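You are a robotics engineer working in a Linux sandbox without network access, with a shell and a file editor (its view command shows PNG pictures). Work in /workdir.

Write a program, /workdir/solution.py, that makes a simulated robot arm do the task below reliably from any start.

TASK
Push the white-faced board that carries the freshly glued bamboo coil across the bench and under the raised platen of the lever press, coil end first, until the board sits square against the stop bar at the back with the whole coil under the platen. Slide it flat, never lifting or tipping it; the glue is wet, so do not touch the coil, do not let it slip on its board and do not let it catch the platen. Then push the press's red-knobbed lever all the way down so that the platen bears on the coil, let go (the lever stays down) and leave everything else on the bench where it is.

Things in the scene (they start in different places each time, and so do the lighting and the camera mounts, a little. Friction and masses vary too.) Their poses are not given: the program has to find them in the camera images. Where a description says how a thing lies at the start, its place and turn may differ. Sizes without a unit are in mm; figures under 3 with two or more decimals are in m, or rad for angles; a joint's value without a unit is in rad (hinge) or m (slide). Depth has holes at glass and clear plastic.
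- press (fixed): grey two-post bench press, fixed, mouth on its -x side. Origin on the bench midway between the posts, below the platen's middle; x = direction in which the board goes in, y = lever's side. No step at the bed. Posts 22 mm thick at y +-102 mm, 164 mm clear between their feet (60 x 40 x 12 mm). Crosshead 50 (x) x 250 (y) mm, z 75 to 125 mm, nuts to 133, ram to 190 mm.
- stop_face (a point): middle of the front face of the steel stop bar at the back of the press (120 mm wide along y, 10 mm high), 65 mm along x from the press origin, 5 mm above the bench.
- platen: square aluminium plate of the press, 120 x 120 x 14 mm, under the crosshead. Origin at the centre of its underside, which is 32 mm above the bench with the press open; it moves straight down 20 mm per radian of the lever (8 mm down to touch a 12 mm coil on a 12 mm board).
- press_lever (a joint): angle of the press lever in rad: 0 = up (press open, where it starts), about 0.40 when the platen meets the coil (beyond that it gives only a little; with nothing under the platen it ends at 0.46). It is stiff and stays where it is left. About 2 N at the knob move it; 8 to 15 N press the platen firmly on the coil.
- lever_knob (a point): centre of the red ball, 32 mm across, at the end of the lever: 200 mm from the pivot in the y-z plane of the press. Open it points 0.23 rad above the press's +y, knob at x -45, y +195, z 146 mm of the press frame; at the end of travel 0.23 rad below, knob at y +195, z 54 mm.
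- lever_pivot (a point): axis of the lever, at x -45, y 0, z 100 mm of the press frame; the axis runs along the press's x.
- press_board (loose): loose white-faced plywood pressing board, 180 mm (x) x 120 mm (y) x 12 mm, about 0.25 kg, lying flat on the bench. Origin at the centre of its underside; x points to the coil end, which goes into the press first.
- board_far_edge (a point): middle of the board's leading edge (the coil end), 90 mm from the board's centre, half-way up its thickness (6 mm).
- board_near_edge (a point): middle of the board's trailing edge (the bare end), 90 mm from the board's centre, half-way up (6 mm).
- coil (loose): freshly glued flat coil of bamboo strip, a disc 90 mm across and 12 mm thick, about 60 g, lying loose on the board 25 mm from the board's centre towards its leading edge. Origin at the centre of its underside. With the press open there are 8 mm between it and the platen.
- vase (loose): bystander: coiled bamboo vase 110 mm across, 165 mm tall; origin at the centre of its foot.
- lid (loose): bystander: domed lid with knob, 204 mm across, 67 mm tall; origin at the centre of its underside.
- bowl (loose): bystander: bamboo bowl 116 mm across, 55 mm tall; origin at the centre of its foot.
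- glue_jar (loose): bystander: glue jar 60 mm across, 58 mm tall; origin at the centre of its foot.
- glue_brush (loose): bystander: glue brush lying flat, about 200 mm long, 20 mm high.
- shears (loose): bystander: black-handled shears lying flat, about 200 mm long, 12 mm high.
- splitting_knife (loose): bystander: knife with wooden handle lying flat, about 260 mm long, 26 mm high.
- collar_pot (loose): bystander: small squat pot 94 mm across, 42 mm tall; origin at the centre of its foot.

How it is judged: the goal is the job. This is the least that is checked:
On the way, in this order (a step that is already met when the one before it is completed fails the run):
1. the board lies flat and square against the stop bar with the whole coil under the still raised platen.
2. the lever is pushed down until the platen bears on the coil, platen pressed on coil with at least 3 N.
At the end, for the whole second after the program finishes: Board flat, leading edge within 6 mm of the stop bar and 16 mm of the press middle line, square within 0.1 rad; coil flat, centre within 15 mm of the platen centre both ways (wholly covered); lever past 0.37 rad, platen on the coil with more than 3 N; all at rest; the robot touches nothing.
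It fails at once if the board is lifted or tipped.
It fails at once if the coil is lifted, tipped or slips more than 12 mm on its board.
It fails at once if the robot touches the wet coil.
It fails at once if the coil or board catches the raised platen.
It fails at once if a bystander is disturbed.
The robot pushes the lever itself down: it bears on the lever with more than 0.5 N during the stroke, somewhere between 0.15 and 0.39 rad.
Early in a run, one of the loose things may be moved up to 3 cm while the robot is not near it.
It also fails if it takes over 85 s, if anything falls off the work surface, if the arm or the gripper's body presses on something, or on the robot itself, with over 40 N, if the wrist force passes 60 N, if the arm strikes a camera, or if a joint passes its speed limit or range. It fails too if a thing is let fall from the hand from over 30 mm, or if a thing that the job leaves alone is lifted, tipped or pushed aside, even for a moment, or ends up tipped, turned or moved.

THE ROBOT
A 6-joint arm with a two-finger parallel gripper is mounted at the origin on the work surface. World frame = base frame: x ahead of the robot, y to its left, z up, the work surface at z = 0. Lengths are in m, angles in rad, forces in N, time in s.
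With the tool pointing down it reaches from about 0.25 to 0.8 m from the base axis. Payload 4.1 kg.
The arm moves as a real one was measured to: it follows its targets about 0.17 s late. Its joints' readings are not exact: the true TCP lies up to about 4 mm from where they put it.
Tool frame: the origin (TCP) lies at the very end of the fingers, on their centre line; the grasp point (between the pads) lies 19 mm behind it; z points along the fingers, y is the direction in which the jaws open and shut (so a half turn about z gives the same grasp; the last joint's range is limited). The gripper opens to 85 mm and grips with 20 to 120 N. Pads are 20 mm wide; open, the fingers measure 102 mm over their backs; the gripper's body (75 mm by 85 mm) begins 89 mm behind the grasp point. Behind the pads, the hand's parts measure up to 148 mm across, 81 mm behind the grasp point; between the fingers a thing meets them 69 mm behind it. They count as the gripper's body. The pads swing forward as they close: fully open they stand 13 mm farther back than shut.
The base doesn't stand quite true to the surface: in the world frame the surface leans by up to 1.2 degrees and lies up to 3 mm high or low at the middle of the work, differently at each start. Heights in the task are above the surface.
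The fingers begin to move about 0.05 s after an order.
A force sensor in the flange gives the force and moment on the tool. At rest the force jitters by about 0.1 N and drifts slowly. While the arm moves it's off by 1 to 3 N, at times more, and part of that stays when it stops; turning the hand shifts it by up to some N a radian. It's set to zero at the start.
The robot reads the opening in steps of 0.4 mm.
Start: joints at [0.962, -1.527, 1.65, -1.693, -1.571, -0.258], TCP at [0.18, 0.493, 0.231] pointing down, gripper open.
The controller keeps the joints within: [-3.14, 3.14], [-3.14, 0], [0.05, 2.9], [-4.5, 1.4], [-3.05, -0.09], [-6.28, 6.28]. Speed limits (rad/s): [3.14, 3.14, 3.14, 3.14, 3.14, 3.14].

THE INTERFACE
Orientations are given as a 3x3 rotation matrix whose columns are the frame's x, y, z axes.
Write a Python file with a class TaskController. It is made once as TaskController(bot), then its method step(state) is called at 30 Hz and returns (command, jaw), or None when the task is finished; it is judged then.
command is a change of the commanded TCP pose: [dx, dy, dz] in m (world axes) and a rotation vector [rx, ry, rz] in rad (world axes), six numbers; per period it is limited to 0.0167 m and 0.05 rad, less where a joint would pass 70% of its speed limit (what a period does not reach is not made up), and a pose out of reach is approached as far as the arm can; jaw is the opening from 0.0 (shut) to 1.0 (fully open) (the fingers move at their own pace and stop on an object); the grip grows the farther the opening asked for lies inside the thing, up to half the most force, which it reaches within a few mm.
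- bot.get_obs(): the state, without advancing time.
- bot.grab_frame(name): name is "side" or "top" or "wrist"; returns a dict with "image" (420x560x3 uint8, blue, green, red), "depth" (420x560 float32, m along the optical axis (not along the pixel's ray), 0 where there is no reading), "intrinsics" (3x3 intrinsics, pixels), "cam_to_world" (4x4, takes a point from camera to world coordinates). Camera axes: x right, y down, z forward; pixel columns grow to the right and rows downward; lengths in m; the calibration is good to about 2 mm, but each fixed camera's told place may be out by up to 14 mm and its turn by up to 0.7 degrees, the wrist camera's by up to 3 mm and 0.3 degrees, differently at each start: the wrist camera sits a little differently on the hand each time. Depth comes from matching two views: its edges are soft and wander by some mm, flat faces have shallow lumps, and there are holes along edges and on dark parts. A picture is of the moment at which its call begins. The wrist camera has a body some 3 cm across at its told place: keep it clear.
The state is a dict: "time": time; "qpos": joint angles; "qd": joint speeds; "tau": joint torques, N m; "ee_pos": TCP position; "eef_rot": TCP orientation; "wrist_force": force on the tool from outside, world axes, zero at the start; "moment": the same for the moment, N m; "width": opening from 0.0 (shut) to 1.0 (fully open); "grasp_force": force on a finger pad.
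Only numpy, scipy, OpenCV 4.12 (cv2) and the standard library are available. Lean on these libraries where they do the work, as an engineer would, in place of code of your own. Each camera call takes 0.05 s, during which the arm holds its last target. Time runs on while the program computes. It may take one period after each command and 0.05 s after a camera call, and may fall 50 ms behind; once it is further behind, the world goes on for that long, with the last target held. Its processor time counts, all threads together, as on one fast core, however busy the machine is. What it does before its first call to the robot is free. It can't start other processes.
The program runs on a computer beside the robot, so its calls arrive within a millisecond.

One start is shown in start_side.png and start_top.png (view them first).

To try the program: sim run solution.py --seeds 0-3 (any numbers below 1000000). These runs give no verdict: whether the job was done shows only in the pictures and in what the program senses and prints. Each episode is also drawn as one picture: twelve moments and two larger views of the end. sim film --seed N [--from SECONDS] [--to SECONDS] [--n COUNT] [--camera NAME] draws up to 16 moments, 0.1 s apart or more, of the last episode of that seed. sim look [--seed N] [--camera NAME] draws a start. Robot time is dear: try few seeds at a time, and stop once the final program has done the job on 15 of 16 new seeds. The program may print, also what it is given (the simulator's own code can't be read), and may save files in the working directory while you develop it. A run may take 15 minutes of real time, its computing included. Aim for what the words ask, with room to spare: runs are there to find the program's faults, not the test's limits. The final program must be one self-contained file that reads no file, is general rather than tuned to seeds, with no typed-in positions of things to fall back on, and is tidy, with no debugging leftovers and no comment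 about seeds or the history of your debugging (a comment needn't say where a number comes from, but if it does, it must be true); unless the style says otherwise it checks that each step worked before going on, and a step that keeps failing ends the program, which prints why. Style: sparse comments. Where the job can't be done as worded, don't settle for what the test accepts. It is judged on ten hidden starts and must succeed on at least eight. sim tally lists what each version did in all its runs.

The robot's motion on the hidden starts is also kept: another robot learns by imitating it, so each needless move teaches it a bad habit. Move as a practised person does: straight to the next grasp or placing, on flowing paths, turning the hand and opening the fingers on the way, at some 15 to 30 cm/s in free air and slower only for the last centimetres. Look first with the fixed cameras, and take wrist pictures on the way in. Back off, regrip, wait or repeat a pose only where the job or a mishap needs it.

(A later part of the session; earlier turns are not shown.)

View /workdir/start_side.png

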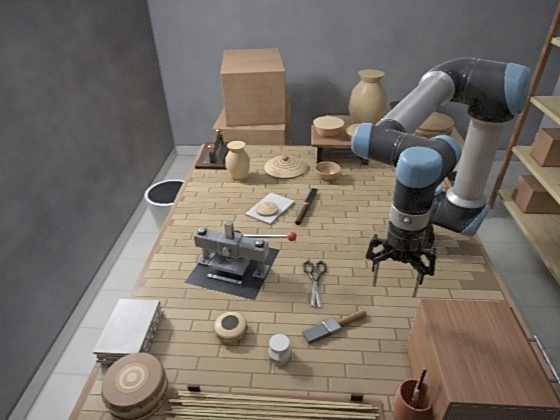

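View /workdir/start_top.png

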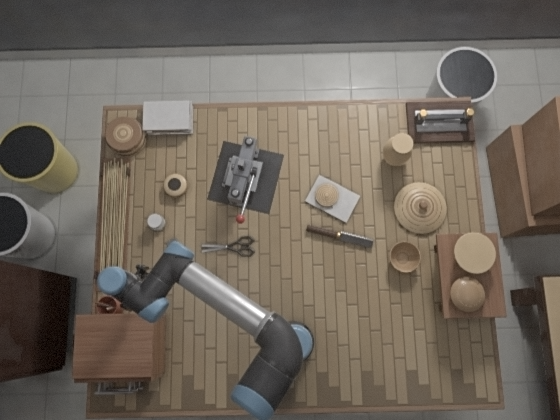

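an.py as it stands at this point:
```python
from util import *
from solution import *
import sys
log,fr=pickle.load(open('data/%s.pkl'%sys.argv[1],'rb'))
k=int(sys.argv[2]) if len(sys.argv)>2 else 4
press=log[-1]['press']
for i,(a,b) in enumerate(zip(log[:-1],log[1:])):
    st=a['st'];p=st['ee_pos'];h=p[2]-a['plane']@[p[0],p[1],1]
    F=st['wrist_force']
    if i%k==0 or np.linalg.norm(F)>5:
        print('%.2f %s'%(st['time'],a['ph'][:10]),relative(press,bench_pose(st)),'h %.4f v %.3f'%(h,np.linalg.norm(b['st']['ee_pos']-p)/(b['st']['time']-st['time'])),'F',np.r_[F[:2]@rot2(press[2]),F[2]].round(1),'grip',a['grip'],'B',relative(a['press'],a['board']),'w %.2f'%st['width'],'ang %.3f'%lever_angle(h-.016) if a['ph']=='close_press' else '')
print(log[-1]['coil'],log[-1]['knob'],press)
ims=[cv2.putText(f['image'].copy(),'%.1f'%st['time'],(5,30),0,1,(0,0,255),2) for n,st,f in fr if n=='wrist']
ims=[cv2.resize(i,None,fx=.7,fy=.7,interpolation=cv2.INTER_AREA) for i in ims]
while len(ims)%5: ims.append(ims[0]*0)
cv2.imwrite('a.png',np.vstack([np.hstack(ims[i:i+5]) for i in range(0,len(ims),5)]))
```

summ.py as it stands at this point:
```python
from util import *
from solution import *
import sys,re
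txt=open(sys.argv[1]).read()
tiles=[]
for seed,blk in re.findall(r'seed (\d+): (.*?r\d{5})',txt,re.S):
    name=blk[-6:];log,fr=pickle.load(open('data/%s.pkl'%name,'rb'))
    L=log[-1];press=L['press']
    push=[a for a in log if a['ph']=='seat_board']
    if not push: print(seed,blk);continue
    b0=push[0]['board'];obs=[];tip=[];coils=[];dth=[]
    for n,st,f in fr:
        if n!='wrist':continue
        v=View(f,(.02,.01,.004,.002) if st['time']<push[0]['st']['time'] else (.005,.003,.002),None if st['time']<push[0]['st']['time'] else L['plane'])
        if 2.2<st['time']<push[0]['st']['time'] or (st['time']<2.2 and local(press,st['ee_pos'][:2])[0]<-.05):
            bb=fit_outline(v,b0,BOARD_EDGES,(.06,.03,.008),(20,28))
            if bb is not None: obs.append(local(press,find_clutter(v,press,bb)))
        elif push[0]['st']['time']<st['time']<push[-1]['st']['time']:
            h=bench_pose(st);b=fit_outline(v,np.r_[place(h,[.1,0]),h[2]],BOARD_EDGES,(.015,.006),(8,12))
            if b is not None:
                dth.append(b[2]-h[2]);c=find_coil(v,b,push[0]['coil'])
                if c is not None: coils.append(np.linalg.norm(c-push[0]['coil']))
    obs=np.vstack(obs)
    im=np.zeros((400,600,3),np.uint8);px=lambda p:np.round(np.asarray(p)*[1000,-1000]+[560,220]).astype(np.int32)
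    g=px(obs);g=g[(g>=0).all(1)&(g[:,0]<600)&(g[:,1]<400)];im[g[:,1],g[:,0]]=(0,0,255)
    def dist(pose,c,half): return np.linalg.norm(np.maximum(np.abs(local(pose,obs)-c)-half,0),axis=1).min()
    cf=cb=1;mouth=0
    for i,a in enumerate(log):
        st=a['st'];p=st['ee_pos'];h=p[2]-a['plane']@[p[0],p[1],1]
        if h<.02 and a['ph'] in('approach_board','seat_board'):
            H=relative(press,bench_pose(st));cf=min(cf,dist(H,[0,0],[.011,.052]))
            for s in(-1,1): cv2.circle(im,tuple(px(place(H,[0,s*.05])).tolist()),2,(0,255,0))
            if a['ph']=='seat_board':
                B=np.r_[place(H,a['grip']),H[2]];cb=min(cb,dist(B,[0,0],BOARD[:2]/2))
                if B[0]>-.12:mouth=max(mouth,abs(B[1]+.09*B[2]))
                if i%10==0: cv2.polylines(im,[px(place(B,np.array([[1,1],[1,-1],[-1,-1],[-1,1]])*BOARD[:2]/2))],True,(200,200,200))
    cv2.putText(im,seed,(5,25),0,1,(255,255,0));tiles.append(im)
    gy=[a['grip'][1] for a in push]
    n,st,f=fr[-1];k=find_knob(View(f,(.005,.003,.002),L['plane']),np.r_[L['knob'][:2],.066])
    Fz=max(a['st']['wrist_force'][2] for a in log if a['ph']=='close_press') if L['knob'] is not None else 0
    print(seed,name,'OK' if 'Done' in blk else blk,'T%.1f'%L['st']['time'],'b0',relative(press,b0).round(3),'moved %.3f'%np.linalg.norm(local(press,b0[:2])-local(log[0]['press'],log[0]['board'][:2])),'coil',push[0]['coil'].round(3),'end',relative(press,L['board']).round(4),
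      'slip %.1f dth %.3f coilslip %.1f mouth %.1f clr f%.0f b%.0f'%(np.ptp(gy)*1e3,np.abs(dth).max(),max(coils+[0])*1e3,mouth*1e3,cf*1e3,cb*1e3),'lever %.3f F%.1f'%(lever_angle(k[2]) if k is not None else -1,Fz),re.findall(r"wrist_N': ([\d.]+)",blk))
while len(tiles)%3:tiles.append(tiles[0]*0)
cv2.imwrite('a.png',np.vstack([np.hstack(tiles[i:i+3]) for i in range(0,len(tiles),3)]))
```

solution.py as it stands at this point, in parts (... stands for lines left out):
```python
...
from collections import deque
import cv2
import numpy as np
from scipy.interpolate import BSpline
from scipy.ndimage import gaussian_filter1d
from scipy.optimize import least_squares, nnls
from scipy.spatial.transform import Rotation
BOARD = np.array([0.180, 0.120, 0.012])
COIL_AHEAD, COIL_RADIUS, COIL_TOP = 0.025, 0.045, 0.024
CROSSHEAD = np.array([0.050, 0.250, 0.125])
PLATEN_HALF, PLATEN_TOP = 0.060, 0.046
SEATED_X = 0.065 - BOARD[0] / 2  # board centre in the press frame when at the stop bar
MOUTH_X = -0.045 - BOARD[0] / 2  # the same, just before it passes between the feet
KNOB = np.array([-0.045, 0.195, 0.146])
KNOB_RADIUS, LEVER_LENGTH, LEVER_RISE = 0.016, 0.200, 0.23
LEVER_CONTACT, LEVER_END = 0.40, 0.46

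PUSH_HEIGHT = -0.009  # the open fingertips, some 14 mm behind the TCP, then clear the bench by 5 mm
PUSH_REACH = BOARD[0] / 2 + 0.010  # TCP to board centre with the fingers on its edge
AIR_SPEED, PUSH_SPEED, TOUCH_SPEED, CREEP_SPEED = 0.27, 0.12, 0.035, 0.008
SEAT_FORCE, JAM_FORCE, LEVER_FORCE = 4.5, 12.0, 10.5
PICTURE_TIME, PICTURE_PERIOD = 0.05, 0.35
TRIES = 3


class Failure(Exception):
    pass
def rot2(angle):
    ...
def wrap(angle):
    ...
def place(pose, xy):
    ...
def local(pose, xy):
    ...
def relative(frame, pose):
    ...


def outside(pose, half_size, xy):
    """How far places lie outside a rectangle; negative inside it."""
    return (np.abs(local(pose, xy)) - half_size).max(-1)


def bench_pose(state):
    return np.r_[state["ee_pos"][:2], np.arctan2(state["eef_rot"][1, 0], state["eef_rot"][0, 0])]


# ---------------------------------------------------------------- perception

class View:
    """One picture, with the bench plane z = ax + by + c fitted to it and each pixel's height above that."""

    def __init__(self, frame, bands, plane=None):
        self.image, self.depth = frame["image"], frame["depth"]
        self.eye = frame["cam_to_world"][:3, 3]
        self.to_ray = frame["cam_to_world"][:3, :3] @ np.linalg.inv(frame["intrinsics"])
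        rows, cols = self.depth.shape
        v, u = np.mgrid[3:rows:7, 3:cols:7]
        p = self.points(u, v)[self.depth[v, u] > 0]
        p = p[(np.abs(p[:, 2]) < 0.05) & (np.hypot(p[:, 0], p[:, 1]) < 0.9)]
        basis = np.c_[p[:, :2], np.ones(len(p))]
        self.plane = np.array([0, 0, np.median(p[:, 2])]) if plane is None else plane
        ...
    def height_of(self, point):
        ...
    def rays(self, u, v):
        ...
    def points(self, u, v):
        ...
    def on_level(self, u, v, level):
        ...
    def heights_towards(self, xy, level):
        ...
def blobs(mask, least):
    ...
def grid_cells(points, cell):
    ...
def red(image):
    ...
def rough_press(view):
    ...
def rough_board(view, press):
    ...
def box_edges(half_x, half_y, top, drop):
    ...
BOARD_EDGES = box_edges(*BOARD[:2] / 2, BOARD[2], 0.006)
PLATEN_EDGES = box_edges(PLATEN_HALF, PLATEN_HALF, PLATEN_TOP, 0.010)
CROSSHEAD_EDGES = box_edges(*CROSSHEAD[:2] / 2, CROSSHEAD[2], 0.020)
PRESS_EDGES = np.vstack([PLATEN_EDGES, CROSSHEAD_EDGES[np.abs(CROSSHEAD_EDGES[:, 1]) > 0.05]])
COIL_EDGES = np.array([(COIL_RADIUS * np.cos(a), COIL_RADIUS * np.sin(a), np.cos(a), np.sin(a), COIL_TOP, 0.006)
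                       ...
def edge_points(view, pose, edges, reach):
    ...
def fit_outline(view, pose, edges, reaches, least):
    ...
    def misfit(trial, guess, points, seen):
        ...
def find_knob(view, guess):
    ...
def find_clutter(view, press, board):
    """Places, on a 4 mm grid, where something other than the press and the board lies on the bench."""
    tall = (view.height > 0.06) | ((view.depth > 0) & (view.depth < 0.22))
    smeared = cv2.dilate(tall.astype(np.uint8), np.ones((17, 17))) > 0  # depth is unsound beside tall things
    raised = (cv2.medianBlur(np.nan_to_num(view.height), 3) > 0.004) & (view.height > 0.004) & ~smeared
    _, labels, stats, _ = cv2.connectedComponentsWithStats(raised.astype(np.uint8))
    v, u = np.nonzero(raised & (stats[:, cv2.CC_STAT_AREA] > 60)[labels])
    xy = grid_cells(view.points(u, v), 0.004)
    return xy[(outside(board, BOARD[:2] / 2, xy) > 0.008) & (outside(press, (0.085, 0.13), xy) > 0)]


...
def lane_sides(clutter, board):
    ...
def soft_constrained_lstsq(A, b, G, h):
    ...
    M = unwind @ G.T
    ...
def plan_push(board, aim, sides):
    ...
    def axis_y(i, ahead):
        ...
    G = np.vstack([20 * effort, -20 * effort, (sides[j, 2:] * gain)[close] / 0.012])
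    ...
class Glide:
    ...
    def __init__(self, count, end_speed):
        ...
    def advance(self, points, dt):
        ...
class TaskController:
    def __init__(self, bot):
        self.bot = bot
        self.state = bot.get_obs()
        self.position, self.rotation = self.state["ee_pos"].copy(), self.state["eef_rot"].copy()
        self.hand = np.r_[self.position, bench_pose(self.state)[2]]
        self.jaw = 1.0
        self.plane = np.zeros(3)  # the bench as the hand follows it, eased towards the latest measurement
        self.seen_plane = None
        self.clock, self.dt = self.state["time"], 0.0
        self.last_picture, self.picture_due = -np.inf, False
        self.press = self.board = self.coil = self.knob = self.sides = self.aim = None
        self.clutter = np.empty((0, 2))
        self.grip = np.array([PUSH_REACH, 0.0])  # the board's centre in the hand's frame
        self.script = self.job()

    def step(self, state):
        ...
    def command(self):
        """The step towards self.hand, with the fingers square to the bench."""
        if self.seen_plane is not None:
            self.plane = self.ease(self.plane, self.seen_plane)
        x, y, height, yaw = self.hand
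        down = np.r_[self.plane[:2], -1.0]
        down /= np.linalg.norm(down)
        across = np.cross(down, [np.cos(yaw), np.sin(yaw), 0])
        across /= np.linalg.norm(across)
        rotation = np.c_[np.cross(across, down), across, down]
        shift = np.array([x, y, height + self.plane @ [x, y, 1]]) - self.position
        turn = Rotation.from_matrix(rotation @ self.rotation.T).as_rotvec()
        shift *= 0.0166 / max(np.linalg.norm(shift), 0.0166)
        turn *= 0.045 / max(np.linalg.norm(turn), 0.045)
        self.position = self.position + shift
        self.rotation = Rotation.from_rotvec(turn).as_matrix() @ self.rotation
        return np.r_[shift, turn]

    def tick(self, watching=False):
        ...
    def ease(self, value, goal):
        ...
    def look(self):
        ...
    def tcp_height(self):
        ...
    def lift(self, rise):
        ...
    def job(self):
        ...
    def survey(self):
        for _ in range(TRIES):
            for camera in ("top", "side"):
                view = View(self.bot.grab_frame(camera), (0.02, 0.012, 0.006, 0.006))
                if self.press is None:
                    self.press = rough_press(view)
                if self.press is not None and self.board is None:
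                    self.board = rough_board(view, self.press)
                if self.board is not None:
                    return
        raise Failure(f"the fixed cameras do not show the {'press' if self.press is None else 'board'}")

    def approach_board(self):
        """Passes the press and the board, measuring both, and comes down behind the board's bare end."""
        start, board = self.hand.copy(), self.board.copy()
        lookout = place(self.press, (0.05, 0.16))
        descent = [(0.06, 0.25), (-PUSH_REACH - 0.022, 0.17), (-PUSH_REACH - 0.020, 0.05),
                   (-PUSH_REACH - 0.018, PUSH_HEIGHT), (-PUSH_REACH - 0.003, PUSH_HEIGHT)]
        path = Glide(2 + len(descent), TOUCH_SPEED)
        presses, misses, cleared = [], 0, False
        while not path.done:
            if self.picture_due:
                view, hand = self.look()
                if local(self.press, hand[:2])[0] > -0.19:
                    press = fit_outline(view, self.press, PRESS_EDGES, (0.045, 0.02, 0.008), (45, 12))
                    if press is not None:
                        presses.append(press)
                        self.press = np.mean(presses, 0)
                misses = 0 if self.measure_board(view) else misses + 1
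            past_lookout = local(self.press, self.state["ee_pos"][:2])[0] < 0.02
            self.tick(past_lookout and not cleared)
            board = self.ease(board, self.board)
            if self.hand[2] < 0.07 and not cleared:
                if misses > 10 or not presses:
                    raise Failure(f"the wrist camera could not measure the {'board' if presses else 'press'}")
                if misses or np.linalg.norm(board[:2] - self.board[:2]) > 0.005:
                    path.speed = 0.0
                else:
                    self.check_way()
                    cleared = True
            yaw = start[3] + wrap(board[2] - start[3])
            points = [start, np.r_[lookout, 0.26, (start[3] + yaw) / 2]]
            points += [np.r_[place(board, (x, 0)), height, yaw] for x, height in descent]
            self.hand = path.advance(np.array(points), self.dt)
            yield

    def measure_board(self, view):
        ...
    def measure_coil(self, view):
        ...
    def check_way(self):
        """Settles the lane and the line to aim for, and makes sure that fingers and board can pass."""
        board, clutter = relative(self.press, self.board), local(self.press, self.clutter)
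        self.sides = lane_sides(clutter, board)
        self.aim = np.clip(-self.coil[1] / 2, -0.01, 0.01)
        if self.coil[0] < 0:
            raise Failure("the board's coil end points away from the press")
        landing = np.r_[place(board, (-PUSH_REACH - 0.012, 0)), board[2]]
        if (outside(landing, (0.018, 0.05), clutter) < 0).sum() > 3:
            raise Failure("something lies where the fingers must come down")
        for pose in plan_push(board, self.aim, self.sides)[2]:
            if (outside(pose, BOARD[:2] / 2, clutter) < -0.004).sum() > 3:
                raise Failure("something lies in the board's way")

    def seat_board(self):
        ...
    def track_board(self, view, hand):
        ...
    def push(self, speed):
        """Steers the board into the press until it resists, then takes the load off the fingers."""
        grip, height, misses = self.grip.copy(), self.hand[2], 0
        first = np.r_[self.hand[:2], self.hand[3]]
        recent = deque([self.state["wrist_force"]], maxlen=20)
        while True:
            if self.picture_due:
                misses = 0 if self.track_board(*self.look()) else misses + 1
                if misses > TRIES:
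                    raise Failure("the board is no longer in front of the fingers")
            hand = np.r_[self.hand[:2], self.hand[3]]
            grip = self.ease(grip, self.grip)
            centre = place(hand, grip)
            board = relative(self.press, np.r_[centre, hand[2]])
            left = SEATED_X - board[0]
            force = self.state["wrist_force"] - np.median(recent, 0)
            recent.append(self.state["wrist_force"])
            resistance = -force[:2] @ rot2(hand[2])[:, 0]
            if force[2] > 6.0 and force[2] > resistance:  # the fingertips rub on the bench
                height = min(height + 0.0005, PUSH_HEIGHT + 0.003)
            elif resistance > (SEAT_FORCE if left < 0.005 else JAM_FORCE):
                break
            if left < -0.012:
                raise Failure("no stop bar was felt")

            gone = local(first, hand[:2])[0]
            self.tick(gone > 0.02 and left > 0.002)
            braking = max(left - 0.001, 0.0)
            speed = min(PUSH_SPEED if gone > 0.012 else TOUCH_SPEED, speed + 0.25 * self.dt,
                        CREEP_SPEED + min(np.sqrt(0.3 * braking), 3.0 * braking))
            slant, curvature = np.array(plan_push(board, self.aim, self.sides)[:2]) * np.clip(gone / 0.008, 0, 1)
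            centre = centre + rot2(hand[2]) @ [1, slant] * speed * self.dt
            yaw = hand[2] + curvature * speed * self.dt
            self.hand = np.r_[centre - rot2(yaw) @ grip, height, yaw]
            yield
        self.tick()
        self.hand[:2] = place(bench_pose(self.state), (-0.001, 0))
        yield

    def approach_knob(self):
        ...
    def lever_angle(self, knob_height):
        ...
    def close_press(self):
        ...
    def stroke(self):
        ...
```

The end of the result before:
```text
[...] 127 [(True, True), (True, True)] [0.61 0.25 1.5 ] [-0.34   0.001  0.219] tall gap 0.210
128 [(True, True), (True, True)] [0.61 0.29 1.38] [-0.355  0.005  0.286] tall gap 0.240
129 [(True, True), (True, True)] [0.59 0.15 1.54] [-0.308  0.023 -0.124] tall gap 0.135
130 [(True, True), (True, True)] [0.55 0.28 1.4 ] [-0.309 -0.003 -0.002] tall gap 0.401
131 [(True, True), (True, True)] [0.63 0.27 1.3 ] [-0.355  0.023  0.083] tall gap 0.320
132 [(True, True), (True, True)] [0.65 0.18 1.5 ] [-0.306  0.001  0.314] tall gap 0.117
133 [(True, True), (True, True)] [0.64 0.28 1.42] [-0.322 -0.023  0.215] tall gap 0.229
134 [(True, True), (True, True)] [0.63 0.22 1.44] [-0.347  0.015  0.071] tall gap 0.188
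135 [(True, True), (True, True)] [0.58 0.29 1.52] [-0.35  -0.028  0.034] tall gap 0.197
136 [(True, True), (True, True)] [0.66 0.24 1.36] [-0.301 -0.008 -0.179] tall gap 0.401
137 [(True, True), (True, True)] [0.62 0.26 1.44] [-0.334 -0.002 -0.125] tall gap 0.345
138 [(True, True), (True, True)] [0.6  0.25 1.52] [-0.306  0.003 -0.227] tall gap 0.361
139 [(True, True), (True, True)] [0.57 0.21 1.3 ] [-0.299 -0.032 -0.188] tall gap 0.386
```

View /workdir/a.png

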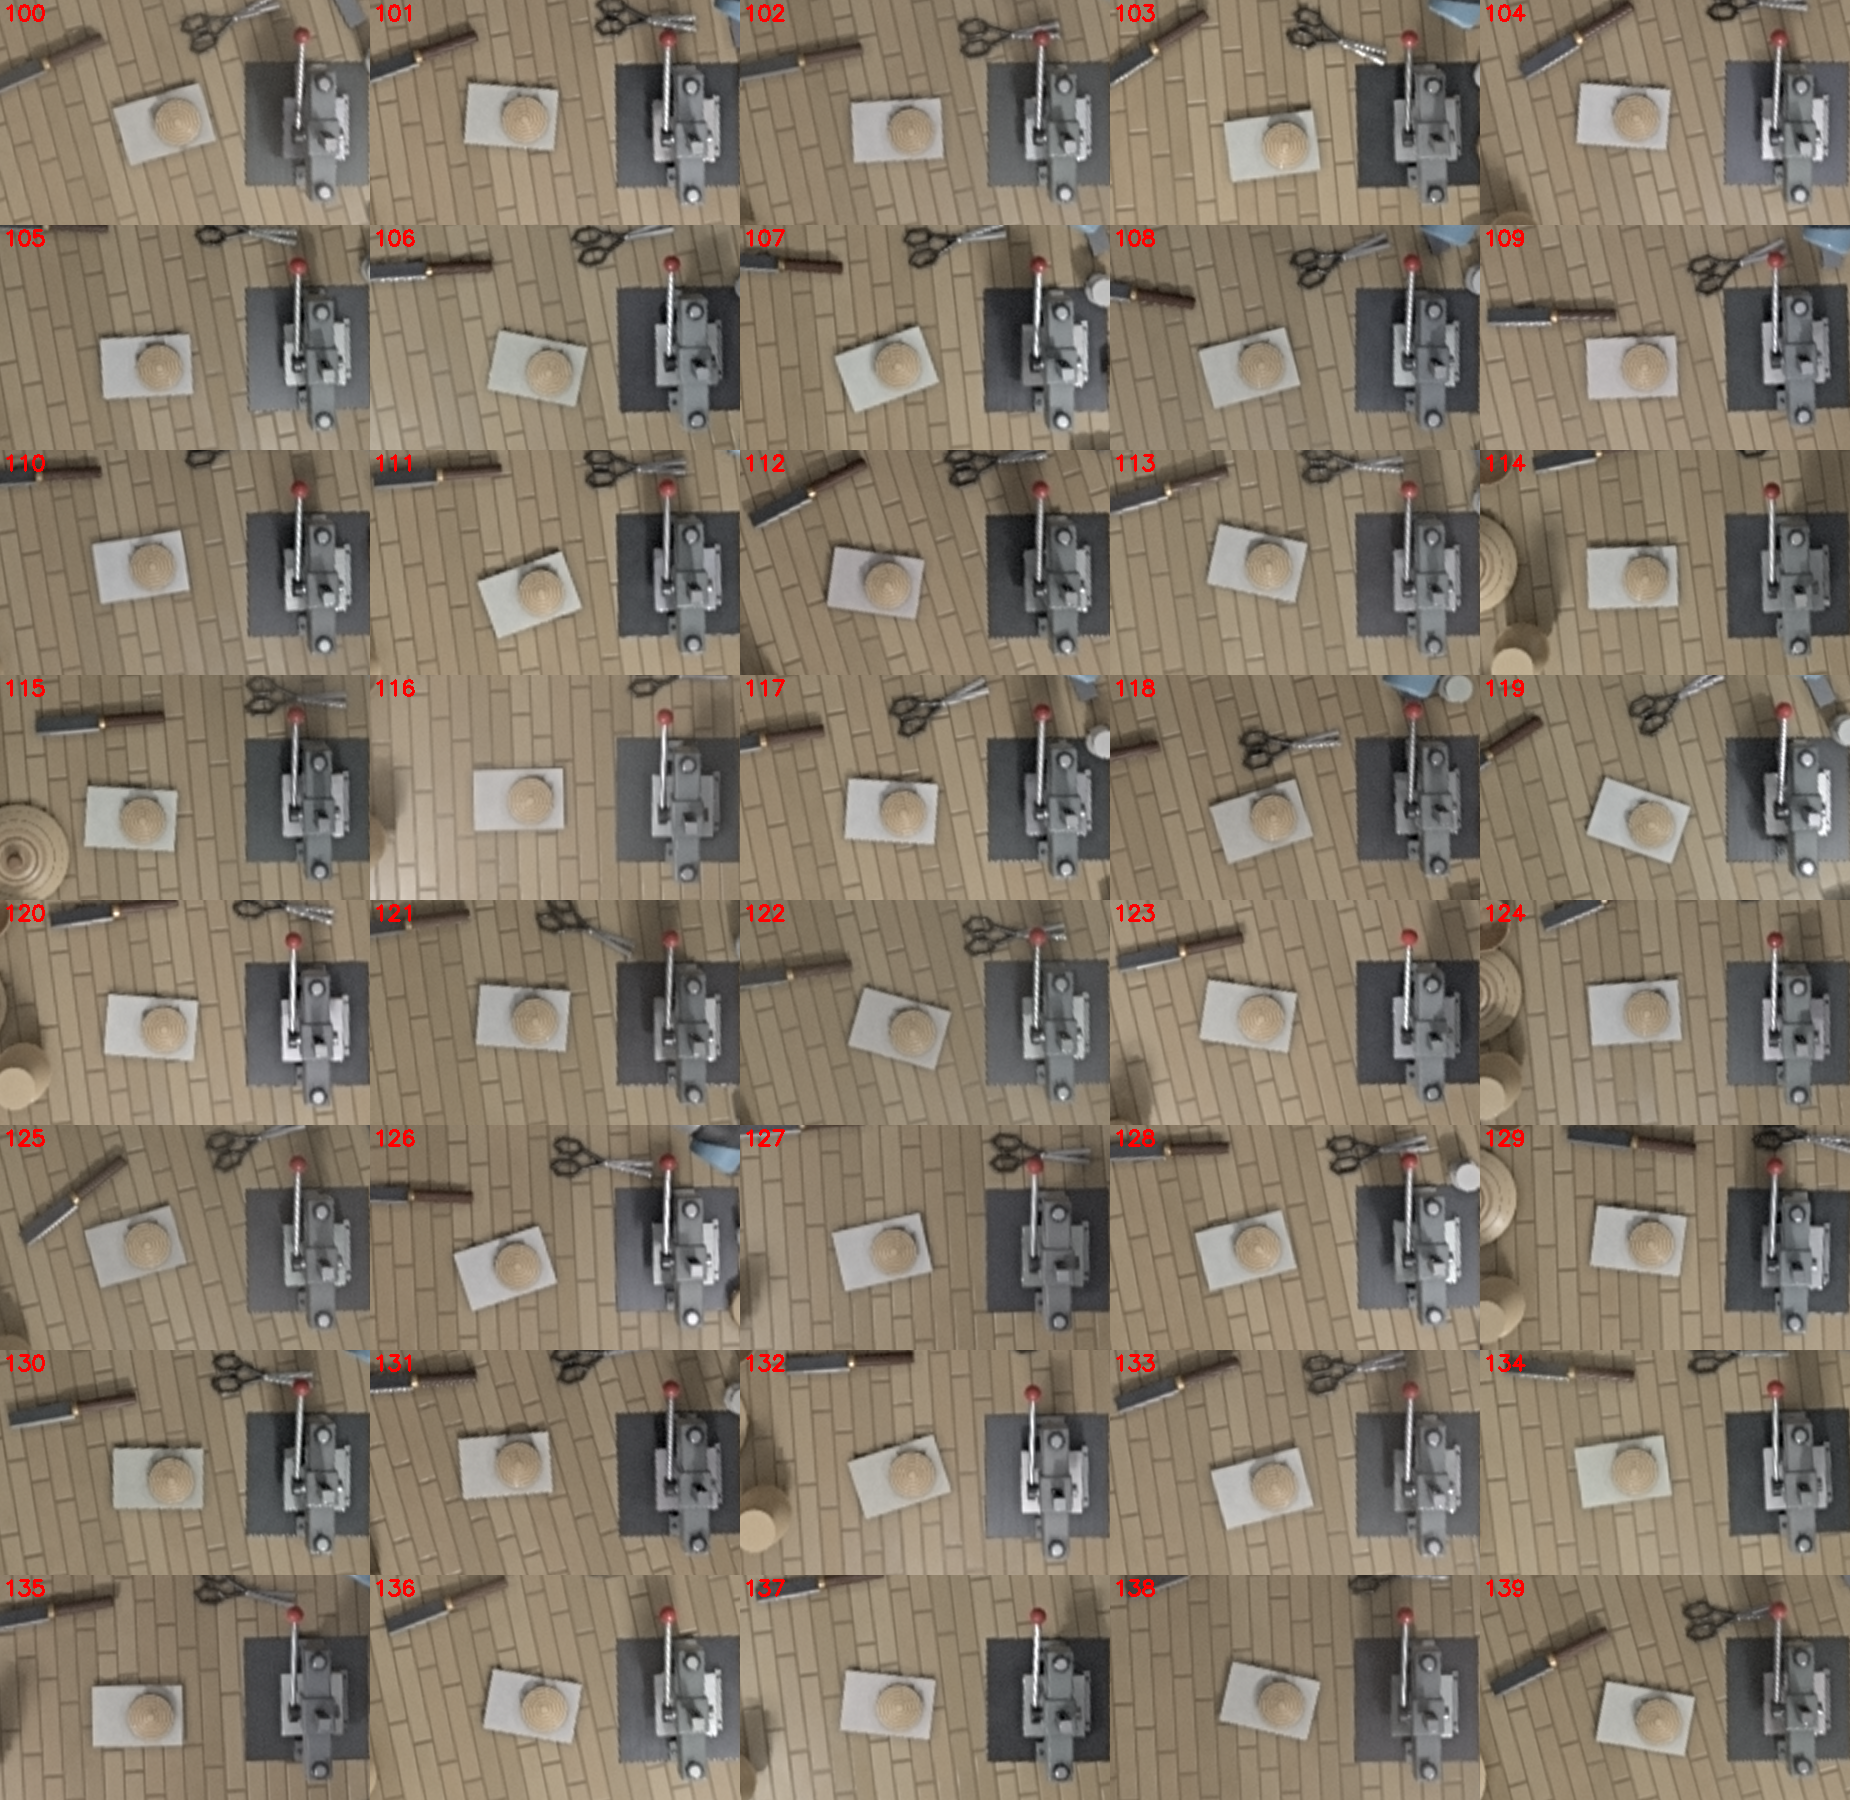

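```bash
cd /workdir; python3 - <<'E'
s=open('solution.py').read()
def rep(a,b,n=1):
    global s
    assert s.count(a)==n,(a,s.count(a)); s=s.replace(a,b)
def between(a,b,new):
    global s
    i=s.index(a);j=s.index(b,i);s=s[:i]+new+s[j:]
between("PUSH_REACH =","AIR_SPEED",'''PUSH_POINT = np.array([0.010, 0, PUSH_HEIGHT - BOARD[2]])  # where the board's top edge meets them, tool frame
PUSH_REACH = PUSH_POINT[0] + BOARD[0] / 2
''')
between("def bench_pose(","# ------",'''def bench_pose(state):
    """The pose that the hand would have if stood upright about the push point."""
    rotation = state["eef_rot"]
    yaw = np.arctan2(-rotation[0, 1], rotation[1, 1]) + np.pi
    contact = state["ee_pos"] + rotation @ PUSH_POINT
    return np.r_[contact[:2] - PUSH_POINT[0] * rot2(yaw)[:, 0], wrap(yaw)]


def smoothstep(share):
    share = np.clip(share, 0, 1)
    return share ** 2 * (3 - 2 * share)


''')
rep('''    yaw = np.arctan2(-rotation[0, 1], rotation[1, 1]) + np.pi
''','''    yaw = np.arctan2(rotation[0, 1], -rotation[1, 1])
''')
rep("rot2(yaw)[:, 0], wrap(yaw)]","rot2(yaw)[:, 0], yaw]")
between("    _, labels, stats, _ = cv2.connectedComponentsWithStats(raised","# ------",'''    v, u = np.nonzero(raised)
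    xy = view.points(u, v)[:, :2]
    raised[v, u] = (outside(board, BOARD[:2] / 2, xy) > 0.008) & (outside(press, (0.085, 0.13), xy) > 0)
    _, labels, stats, _ = cv2.connectedComponentsWithStats(raised.astype(np.uint8))
    v, u = np.nonzero(raised & (stats[:, cv2.CC_STAT_AREA] > 60)[labels])
    return grid_cells(view.points(u, v), 0.004)


def room_behind(view, board):
    """The distance from the board's bare end to the nearest tall thing within the hand's width."""
    tall = (view.height > 0.05) & (view.height < 0.2)
    v, u = np.nonzero(cv2.erode(tall.astype(np.uint8), np.ones((3, 3))))
    x, y = local(board, view.points(u, v)[:, :2]).T
    return np.min(-x[(x < 0) & (np.abs(y) < 0.11)], initial=1.0) - BOARD[0] / 2


''')
rep("        self.jaw = 1.0\n","        self.jaw = 1.0\n        self.lean = self.landing_lean = 0.0  # of the hand, forward about the push point\n")
rep('"""The step towards self.hand, with the fingers square to the bench."""','"""The step towards self.hand, the fingers square to the bench but for the lean."""')
rep('''        rotation = np.c_[np.cross(across, down), across, down]
        shift = np.array([x, y, height + self.plane @ [x, y, 1]]) - self.position
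''','''        upright = np.c_[np.cross(across, down), across, down]
        rotation = upright @ Rotation.from_euler("y", -self.lean).as_matrix()
        shift = [x, y, height + self.plane @ [x, y, 1]] + (upright - rotation) @ PUSH_POINT - self.position
''')
rep('''                if self.board is not None:
                    return
''','''                if self.board is not None:
                    self.landing_lean = np.interp(room_behind(view, self.board), [0.05, 0.11], [0.3, 0.0])
                    return
''')
rep('''        descent = [(0.06, 0.25), (-PUSH_REACH - 0.022, 0.17), (-PUSH_REACH - 0.020, 0.05),
                   (-PUSH_REACH - 0.018, PUSH_HEIGHT), (-PUSH_REACH - 0.003, PUSH_HEIGHT)]
''','''        descent = [(0.06, 0.25), (-PUSH_REACH - 0.012 + 0.12 * self.landing_lean, 0.17),
                   (-PUSH_REACH - 0.009, 0.05), (-PUSH_REACH - 0.008, PUSH_HEIGHT), (-PUSH_REACH - 0.002, PUSH_HEIGHT)]
''')
rep("self.tick(past_lookout and not cleared)","self.tick(past_lookout and (self.hand[2] > 0.03 or not cleared))")
rep('''            if self.hand[2] < 0.07 and not cleared:
''','''            shifted = np.linalg.norm(board[:2] - self.board[:2]) > 0.004
            cleared = cleared and not shifted
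            if self.hand[2] < 0.07 and not cleared:
''')
rep("if misses or np.linalg.norm(board[:2] - self.board[:2]) > 0.005:","if misses or shifted:")
rep('''            self.hand = path.advance(np.array(points), self.dt)
            yield
''','''            self.hand = path.advance(np.array(points), self.dt)
            self.lean = self.landing_lean * smoothstep((path.at - 0.25) / 0.35)
            yield
''')
rep("(-PUSH_REACH - 0.012, 0)), board[2]]","(-PUSH_REACH - 0.004, 0)), board[2]]")
rep("(0.018, 0.05), clutter) < 0)","(0.014, 0.05), clutter) < -0.002)")
rep('''            self.hand = np.r_[centre - rot2(yaw) @ grip, height, yaw]
''','''            self.hand = np.r_[centre - rot2(yaw) @ grip, height, yaw]
            self.lean = min(self.lean, self.landing_lean * smoothstep((0.13 - gone) / 0.12))
''')
rep("4.5, 12.0, 10.5","4.5, 12.0, 10.0")
open('solution.py','w').write(s)
E
sed -i "s/'lever %.3f F%.1f'/'lean %.2f'%np.arccos(-push[0]['st']['eef_rot'][2,2]),'lever %.3f F%.1f'/" summ.py
cat solution.py tail.py > dev.py; for s in 14 109 114 115 118 125; do sim run dev.py --seeds $s; done > o3.txt; python3 summ.py o3.txt; sim tally | tail -2; cp a.png b.png; python3 an.py r61866 2 | awk '$1>2.8 && $1<6.5'
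```

View /workdir/b.png

View /workdir/a.png

```text
14 r61866 OK T13.0 b0 [-0.315 -0.005  0.149] moved 0.003 coil [0.024 0.   ] end [-0.0247 -0.0008  0.0003] slip 0.4 dth 0.002 coilslip 0.3 mouth 1.8 clr f30 b53 lean 0.31 lever 0.407 F14.4 ['15.96']
109 r49267 OK T12.3 b0 [-0.318 -0.033  0.012] moved 0.005 coil [0.025 0.002] end [-0.0257 -0.0022  0.0015] slip 1.4 dth 0.005 coilslip 0.7 mouth 3.0 clr f39 b31 lean 0.02 lever 0.405 F14.2 ['15.07']
114 r60011 OK T12.6 b0 [-0.318  0.001  0.016] moved 0.002 coil [ 0.026 -0.001] end [-0.0253 -0.0007 -0.0004] slip 0.7 dth 0.004 coilslip 0.5 mouth 1.8 clr f76 b91 lean 0.21 lever 0.405 F15.2 ['16.51']
115 r59885 OK T12.8 b0 [-0.36  -0.035 -0.058] moved 0.005 coil [ 0.023 -0.001] end [-0.0245 -0.002  -0.0083] slip 1.0 dth 0.005 coilslip 0.8 mouth 2.7 clr f8 b26 lean 0.01 lever 0.407 F15.2 ['16.26']
118 r56283 OK T12.2 b0 [-0.322 -0.042  0.3  ] moved 0.004 coil [0.024 0.002] end [-0.0244 -0.0022 -0.0055] slip 1.2 dth 0.004 coilslip 1.1 mouth 3.6 clr f31 b25 lean 0.01 lever 0.404 F13.5 ['14.51']
125 r40019 OK T13.2 b0 [-0.353  0.01   0.261] moved 0.002 coil [ 0.024 -0.001] end [-0.0244 -0.      0.001 ] slip 0.4 dth 0.006 coilslip 0.8 mouth 1.3 clr f40 b40 lean 0.01 lever 0.406 F13.8 ['14.81']
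version 7, dev.py: 6 runs, on seeds 14,109,114-115,118,125; peak wrist force 16 N, highest fall 0 mm, largest shift of a thing to be left alone 0 mm
The program as it stands hasn't run.
2.82 approach_b [-0.1641  0.0584  0.0805] h 0.2434 v 0.297 F [0.4 0.4 0.2] grip [0.1 0. ] B [-0.3159 -0.0035  0.1552] w 1.00 
2.93 approach_b [-0.1943  0.0446  0.0952] h 0.2394 v 0.265 F [1.2 0.6 0.1] grip [0.1 0. ] B [-0.3159 -0.0035  0.1552] w 1.00 
3.00 approach_b [-0.2106  0.0373  0.104 ] h 0.2369 v 0.279 F [ 0.8  0.2 -0.1] grip [0.1 0. ] B [-0.3159 -0.0035  0.1552] w 1.00 
3.07 approach_b [-0.2275  0.0302  0.1127] h 0.2338 v 0.279 F [-0.   0.3 -0.4] grip [0.1 0. ] B [-0.3159 -0.0035  0.1552] w 1.00 
3.13 approach_b [-0.2442  0.0234  0.1208] h 0.2304 v 0.277 F [ 0.3 -0.6  0.4] grip [0.1 0. ] B [-0.3159 -0.0035  0.1552] w 1.00 
3.20 approach_b [-0.2609  0.017   0.1283] h 0.2263 v 0.287 F [ 0.9 -0.6  0. ] grip [0.1 0. ] B [-0.3154 -0.0037  0.154 ] w 1.00 
3.32 approach_b [-0.2898  0.0068  0.1393] h 0.2174 v 0.262 F [ 0.3 -0.4  2. ] grip [0.1 0. ] B [-0.3154 -0.0037  0.154 ] w 1.00 
3.38 approach_b [-0.3054  0.0017  0.1443] h 0.2116 v 0.276 F [ 1.4 -0.2  0.4] grip [0.1 0. ] B [-0.3154 -0.0037  0.154 ] w 1.00 
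3.45 approach_b [-0.3212 -0.0029  0.1482] h 0.2042 v 0.276 F [-0.2 -0.6  1.1] grip [0.1 0. ] B [-0.3154 -0.0037  0.154 ] w 1.00 
3.52 approach_b [-0.3364 -0.0068  0.151 ] h 0.1957 v 0.275 F [ 0.  -1.5  0.2] grip [0.1 0. ] B [-0.3154 -0.0037  0.154 ] w 1.00 
3.58 approach_b [-0.3506 -0.0101  0.1528] h 0.1858 v 0.270 F [ 0.1 -0.8  0.8] grip [0.1 0. ] B [-0.3154 -0.0037  0.154 ] w 1.00 
3.70 approach_b [-0.373  -0.0144  0.1542] h 0.1639 v 0.246 F [-0.6  0.1 -1.5] grip [0.1 0. ] B [-0.3149 -0.0036  0.1567] w 1.00 
3.77 approach_b [-0.3829 -0.0161  0.1547] h 0.1511 v 0.258 F [-0.  -0.4  1.6] grip [0.1 0. ] B [-0.3149 -0.0036  0.1567] w 1.00 
3.83 approach_b [-0.3918 -0.0177  0.1551] h 0.1364 v 0.264 F [ 0.4 -1.   0.2] grip [0.1 0. ] B [-0.3149 -0.0036  0.1567] w 1.00 
3.90 approach_b [-0.3995 -0.0189  0.1554] h 0.1205 v 0.266 F [ 0.6 -0.6  0.9] grip [0.1 0. ] B [-0.3149 -0.0036  0.1567] w 1.00 
3.97 approach_b [-0.4058 -0.0198  0.1557] h 0.1039 v 0.265 F [ 0.1 -0.6  1.8] grip [0.1 0. ] B [-0.3149 -0.0036  0.1567] w 1.00 
4.08 approach_b [-0.4137 -0.021   0.156 ] h 0.0735 v 0.235 F [-0.8 -0.8 -1.4] grip [0.1 0. ] B [-0.3143 -0.0031  0.1492] w 1.00 
4.15 approach_b [-0.4165 -0.0213  0.1555] h 0.0584 v 0.221 F [-0.8  0.3  0.8] grip [0.1 0. ] B [-0.3143 -0.0031  0.1492] w 1.00 
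4.22 approach_b [-0.4184 -0.0213  0.1544] h 0.0440 v 0.197 F [-0.8 -0.7 -0.6] grip [0.1 0. ] B [-0.3143 -0.0031  0.1492] w 1.00 
4.28 approach_b [-0.4194 -0.0211  0.1532] h 0.0315 v 0.162 F [-0.7  0.1 -0.1] grip [0.1 0. ] B [-0.3143 -0.0031  0.1492] w 1.00 
4.35 approach_b [-0.4199 -0.0209  0.1521] h 0.0212 v 0.129 F [ 0.2 -0.8 -0.8] grip [0.1 0. ] B [-0.3143 -0.0031  0.1492] w 1.00 
4.42 approach_b [-0.4198 -0.0207  0.1513] h 0.0131 v 0.102 F [ 0.2 -0.4 -0.4] grip [0.1 0. ] B [-0.3143 -0.0031  0.1492] w 1.00 
4.48 approach_b [-0.4194 -0.0205  0.1508] h 0.0067 v 0.081 F [-0.4 -0.1  0.4] grip [0.1 0. ] B [-0.3143 -0.0031  0.1492] w 1.00 
4.55 seat_board [-0.4186 -0.0203  0.1502] h 0.0017 v 0.061 F [-0.2 -0.5  0.1] grip [0.1 0. ] B [-0.3143 -0.0031  0.1492] w 1.00 
4.62 seat_board [-0.4173 -0.02    0.1499] h -0.0018 v 0.040 F [-0.8 -0.1  0. ] grip [0.1 0. ] B [-0.3143 -0.0031  0.1492] w 1.00 
4.68 seat_board [-0.4157 -0.0197  0.1496] h -0.0036 v 0.034 F [-0.9 -0.3  0.2] grip [0.1 0. ] B [-0.3143 -0.0031  0.1492] w 1.00 
4.75 seat_board [-0.4137 -0.0193  0.1487] h -0.0045 v 0.033 F [-0.6 -0.5  0.6] grip [0.1 0. ] B [-0.3143 -0.0031  0.1492] w 1.00 
4.82 seat_board [-0.4116 -0.0188  0.1469] h -0.0049 v 0.032 F [-0.4 -0.4 -0.2] grip [0.1 0. ] B [-0.3143 -0.0031  0.1492] w 1.00 
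4.88 seat_board [-0.4095 -0.0181  0.1436] h -0.0050 v 0.034 F [-1.4 -0.7  0.4] grip [0.1 0. ] B [-0.3143 -0.0031  0.1492] w 1.00 
4.95 seat_board [-0.4074 -0.0172  0.1394] h -0.0050 v 0.037 F [-1.6 -0.6  0.7] grip [0.1 0. ] B [-0.3143 -0.0031  0.1492] w 1.00 
5.02 seat_board [-0.4051 -0.0163  0.1344] h -0.0050 v 0.042 F [-1.8 -0.4  0.7] grip [0.1 0. ] B [-0.3143 -0.0031  0.1492] w 1.00 
5.08 seat_board [-0.4024 -0.0151  0.1282] h -0.0052 v 0.063 F [-2.  -1.2  0.6] grip [ 0.098 -0.   ] B [-0.3049 -0.0012  0.1265] w 1.00 
5.20 seat_board [-0.3956 -0.0123  0.1131] h -0.0053 v 0.077 F [-2.4 -0.8  0.7] grip [ 0.098 -0.   ] B [-0.3049 -0.0012  0.1265] w 1.00 
5.27 seat_board [-0.3904 -0.0104  0.1021] h -0.0055 v 0.101 F [-2.1 -0.4  0.3] grip [ 0.098 -0.   ] B [-0.3049 -0.0012  0.1265] w 1.00 
5.33 seat_board [-0.3841 -0.0081  0.0894] h -0.0057 v 0.114 F [-1.9 -0.4 -0.2] grip [ 0.098 -0.   ] B [-0.3049 -0.0012  0.1265] w 1.00 
5.40 seat_board [-0.377  -0.0059  0.076 ] h -0.0059 v 0.122 F [-2.  -0.4  0.1] grip [ 0.098 -0.   ] B [-0.3049 -0.0012  0.1265] w 1.00 
5.47 seat_board [-0.3695 -0.0037  0.0627] h -0.0062 v 0.125 F [-2.  -0.1  0.7] grip [ 0.098 -0.   ] B [-0.3049 -0.0012  0.1265] w 1.00 
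5.58 seat_board [-0.3557 -0.0002  0.0401] h -0.0068 v 0.117 F [-0.5 -0.9  0.1] grip [ 0.0982 -0.0004] B [-0.2674  0.0044  0.0595] w 1.00 
5.65 seat_board [-0.3483  0.0014  0.0293] h -0.0071 v 0.131 F [-1.2 -0.4  0.1] grip [ 0.0982 -0.0004] B [-0.2674  0.0044  0.0595] w 1.00 
5.72 seat_board [-0.3403  0.0028  0.0191] h -0.0075 v 0.129 F [-1.7  0.1  0.8] grip [ 0.0982 -0.0004] B [-0.2674  0.0044  0.0595] w 1.00 
5.78 seat_board [-0.3324  0.004   0.0096] h -0.0079 v 0.128 F [-1.9  1.   0.9] grip [ 0.0982 -0.0004] B [-0.2674  0.0044  0.0595] w 1.00 
5.85 seat_board [-0.3244  0.0049  0.0012] h -0.0082 v 0.130 F [-1.8  0.1  0.5] grip [ 0.0982 -0.0004] B [-0.2674  0.0044  0.0595] w 1.00 
5.92 seat_board [-0.3164  0.0057 -0.0061] h -0.0083 v 0.131 F [-1.4  0.3  0.3] grip [ 0.0979 -0.0004] B [-0.2182  0.0063 -0.0049] w 1.00 
6.03 seat_board [-0.3023  0.0065 -0.0164] h -0.0086 v 0.117 F [-2.2 -0.1  0.4] grip [ 0.0979 -0.0004] B [-0.2182  0.0063 -0.0049] w 1.00 
6.10 seat_board [-0.2946  0.0067 -0.0208] h -0.0086 v 0.123 F [-1.  -0.2  0.3] grip [ 0.0979 -0.0004] B [-0.2182  0.0063 -0.0049] w 1.00 
6.17 seat_board [-0.2865  0.0067 -0.0241] h -0.0087 v 0.123 F [-1.2 -0.4  0.5] grip [ 0.0979 -0.0004] B [-0.2182  0.0063 -0.0049] w 1.00 
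6.23 seat_board [-0.2785  0.0064 -0.0261] h -0.0087 v 0.122 F [-1.4 -0.8  0.6] grip [ 0.0979 -0.0004] B [-0.2182  0.0063 -0.0049] w 1.00 
6.30 seat_board [-0.2704  0.0061 -0.027 ] h -0.0087 v 0.126 F [-1.7  0.3  0.6] grip [ 0.0978 -0.0004] B [-0.1723  0.0046 -0.0275] w 1.00 
6.42 seat_board [-0.2562  0.0051 -0.0258] h -0.0087 v 0.113 F [-1.8  0.2  1.2] grip [ 0.0978 -0.0004] B [-0.1723  0.0046 -0.0275] w 1.00 
6.48 seat_board [-0.2485  0.0044 -0.0241] h -0.0087 v 0.121 F [-0.9 -0.2  1.8] grip [ 0.0978 -0.0004] B [-0.1723  0.0046 -0.0275] w 1.00
```

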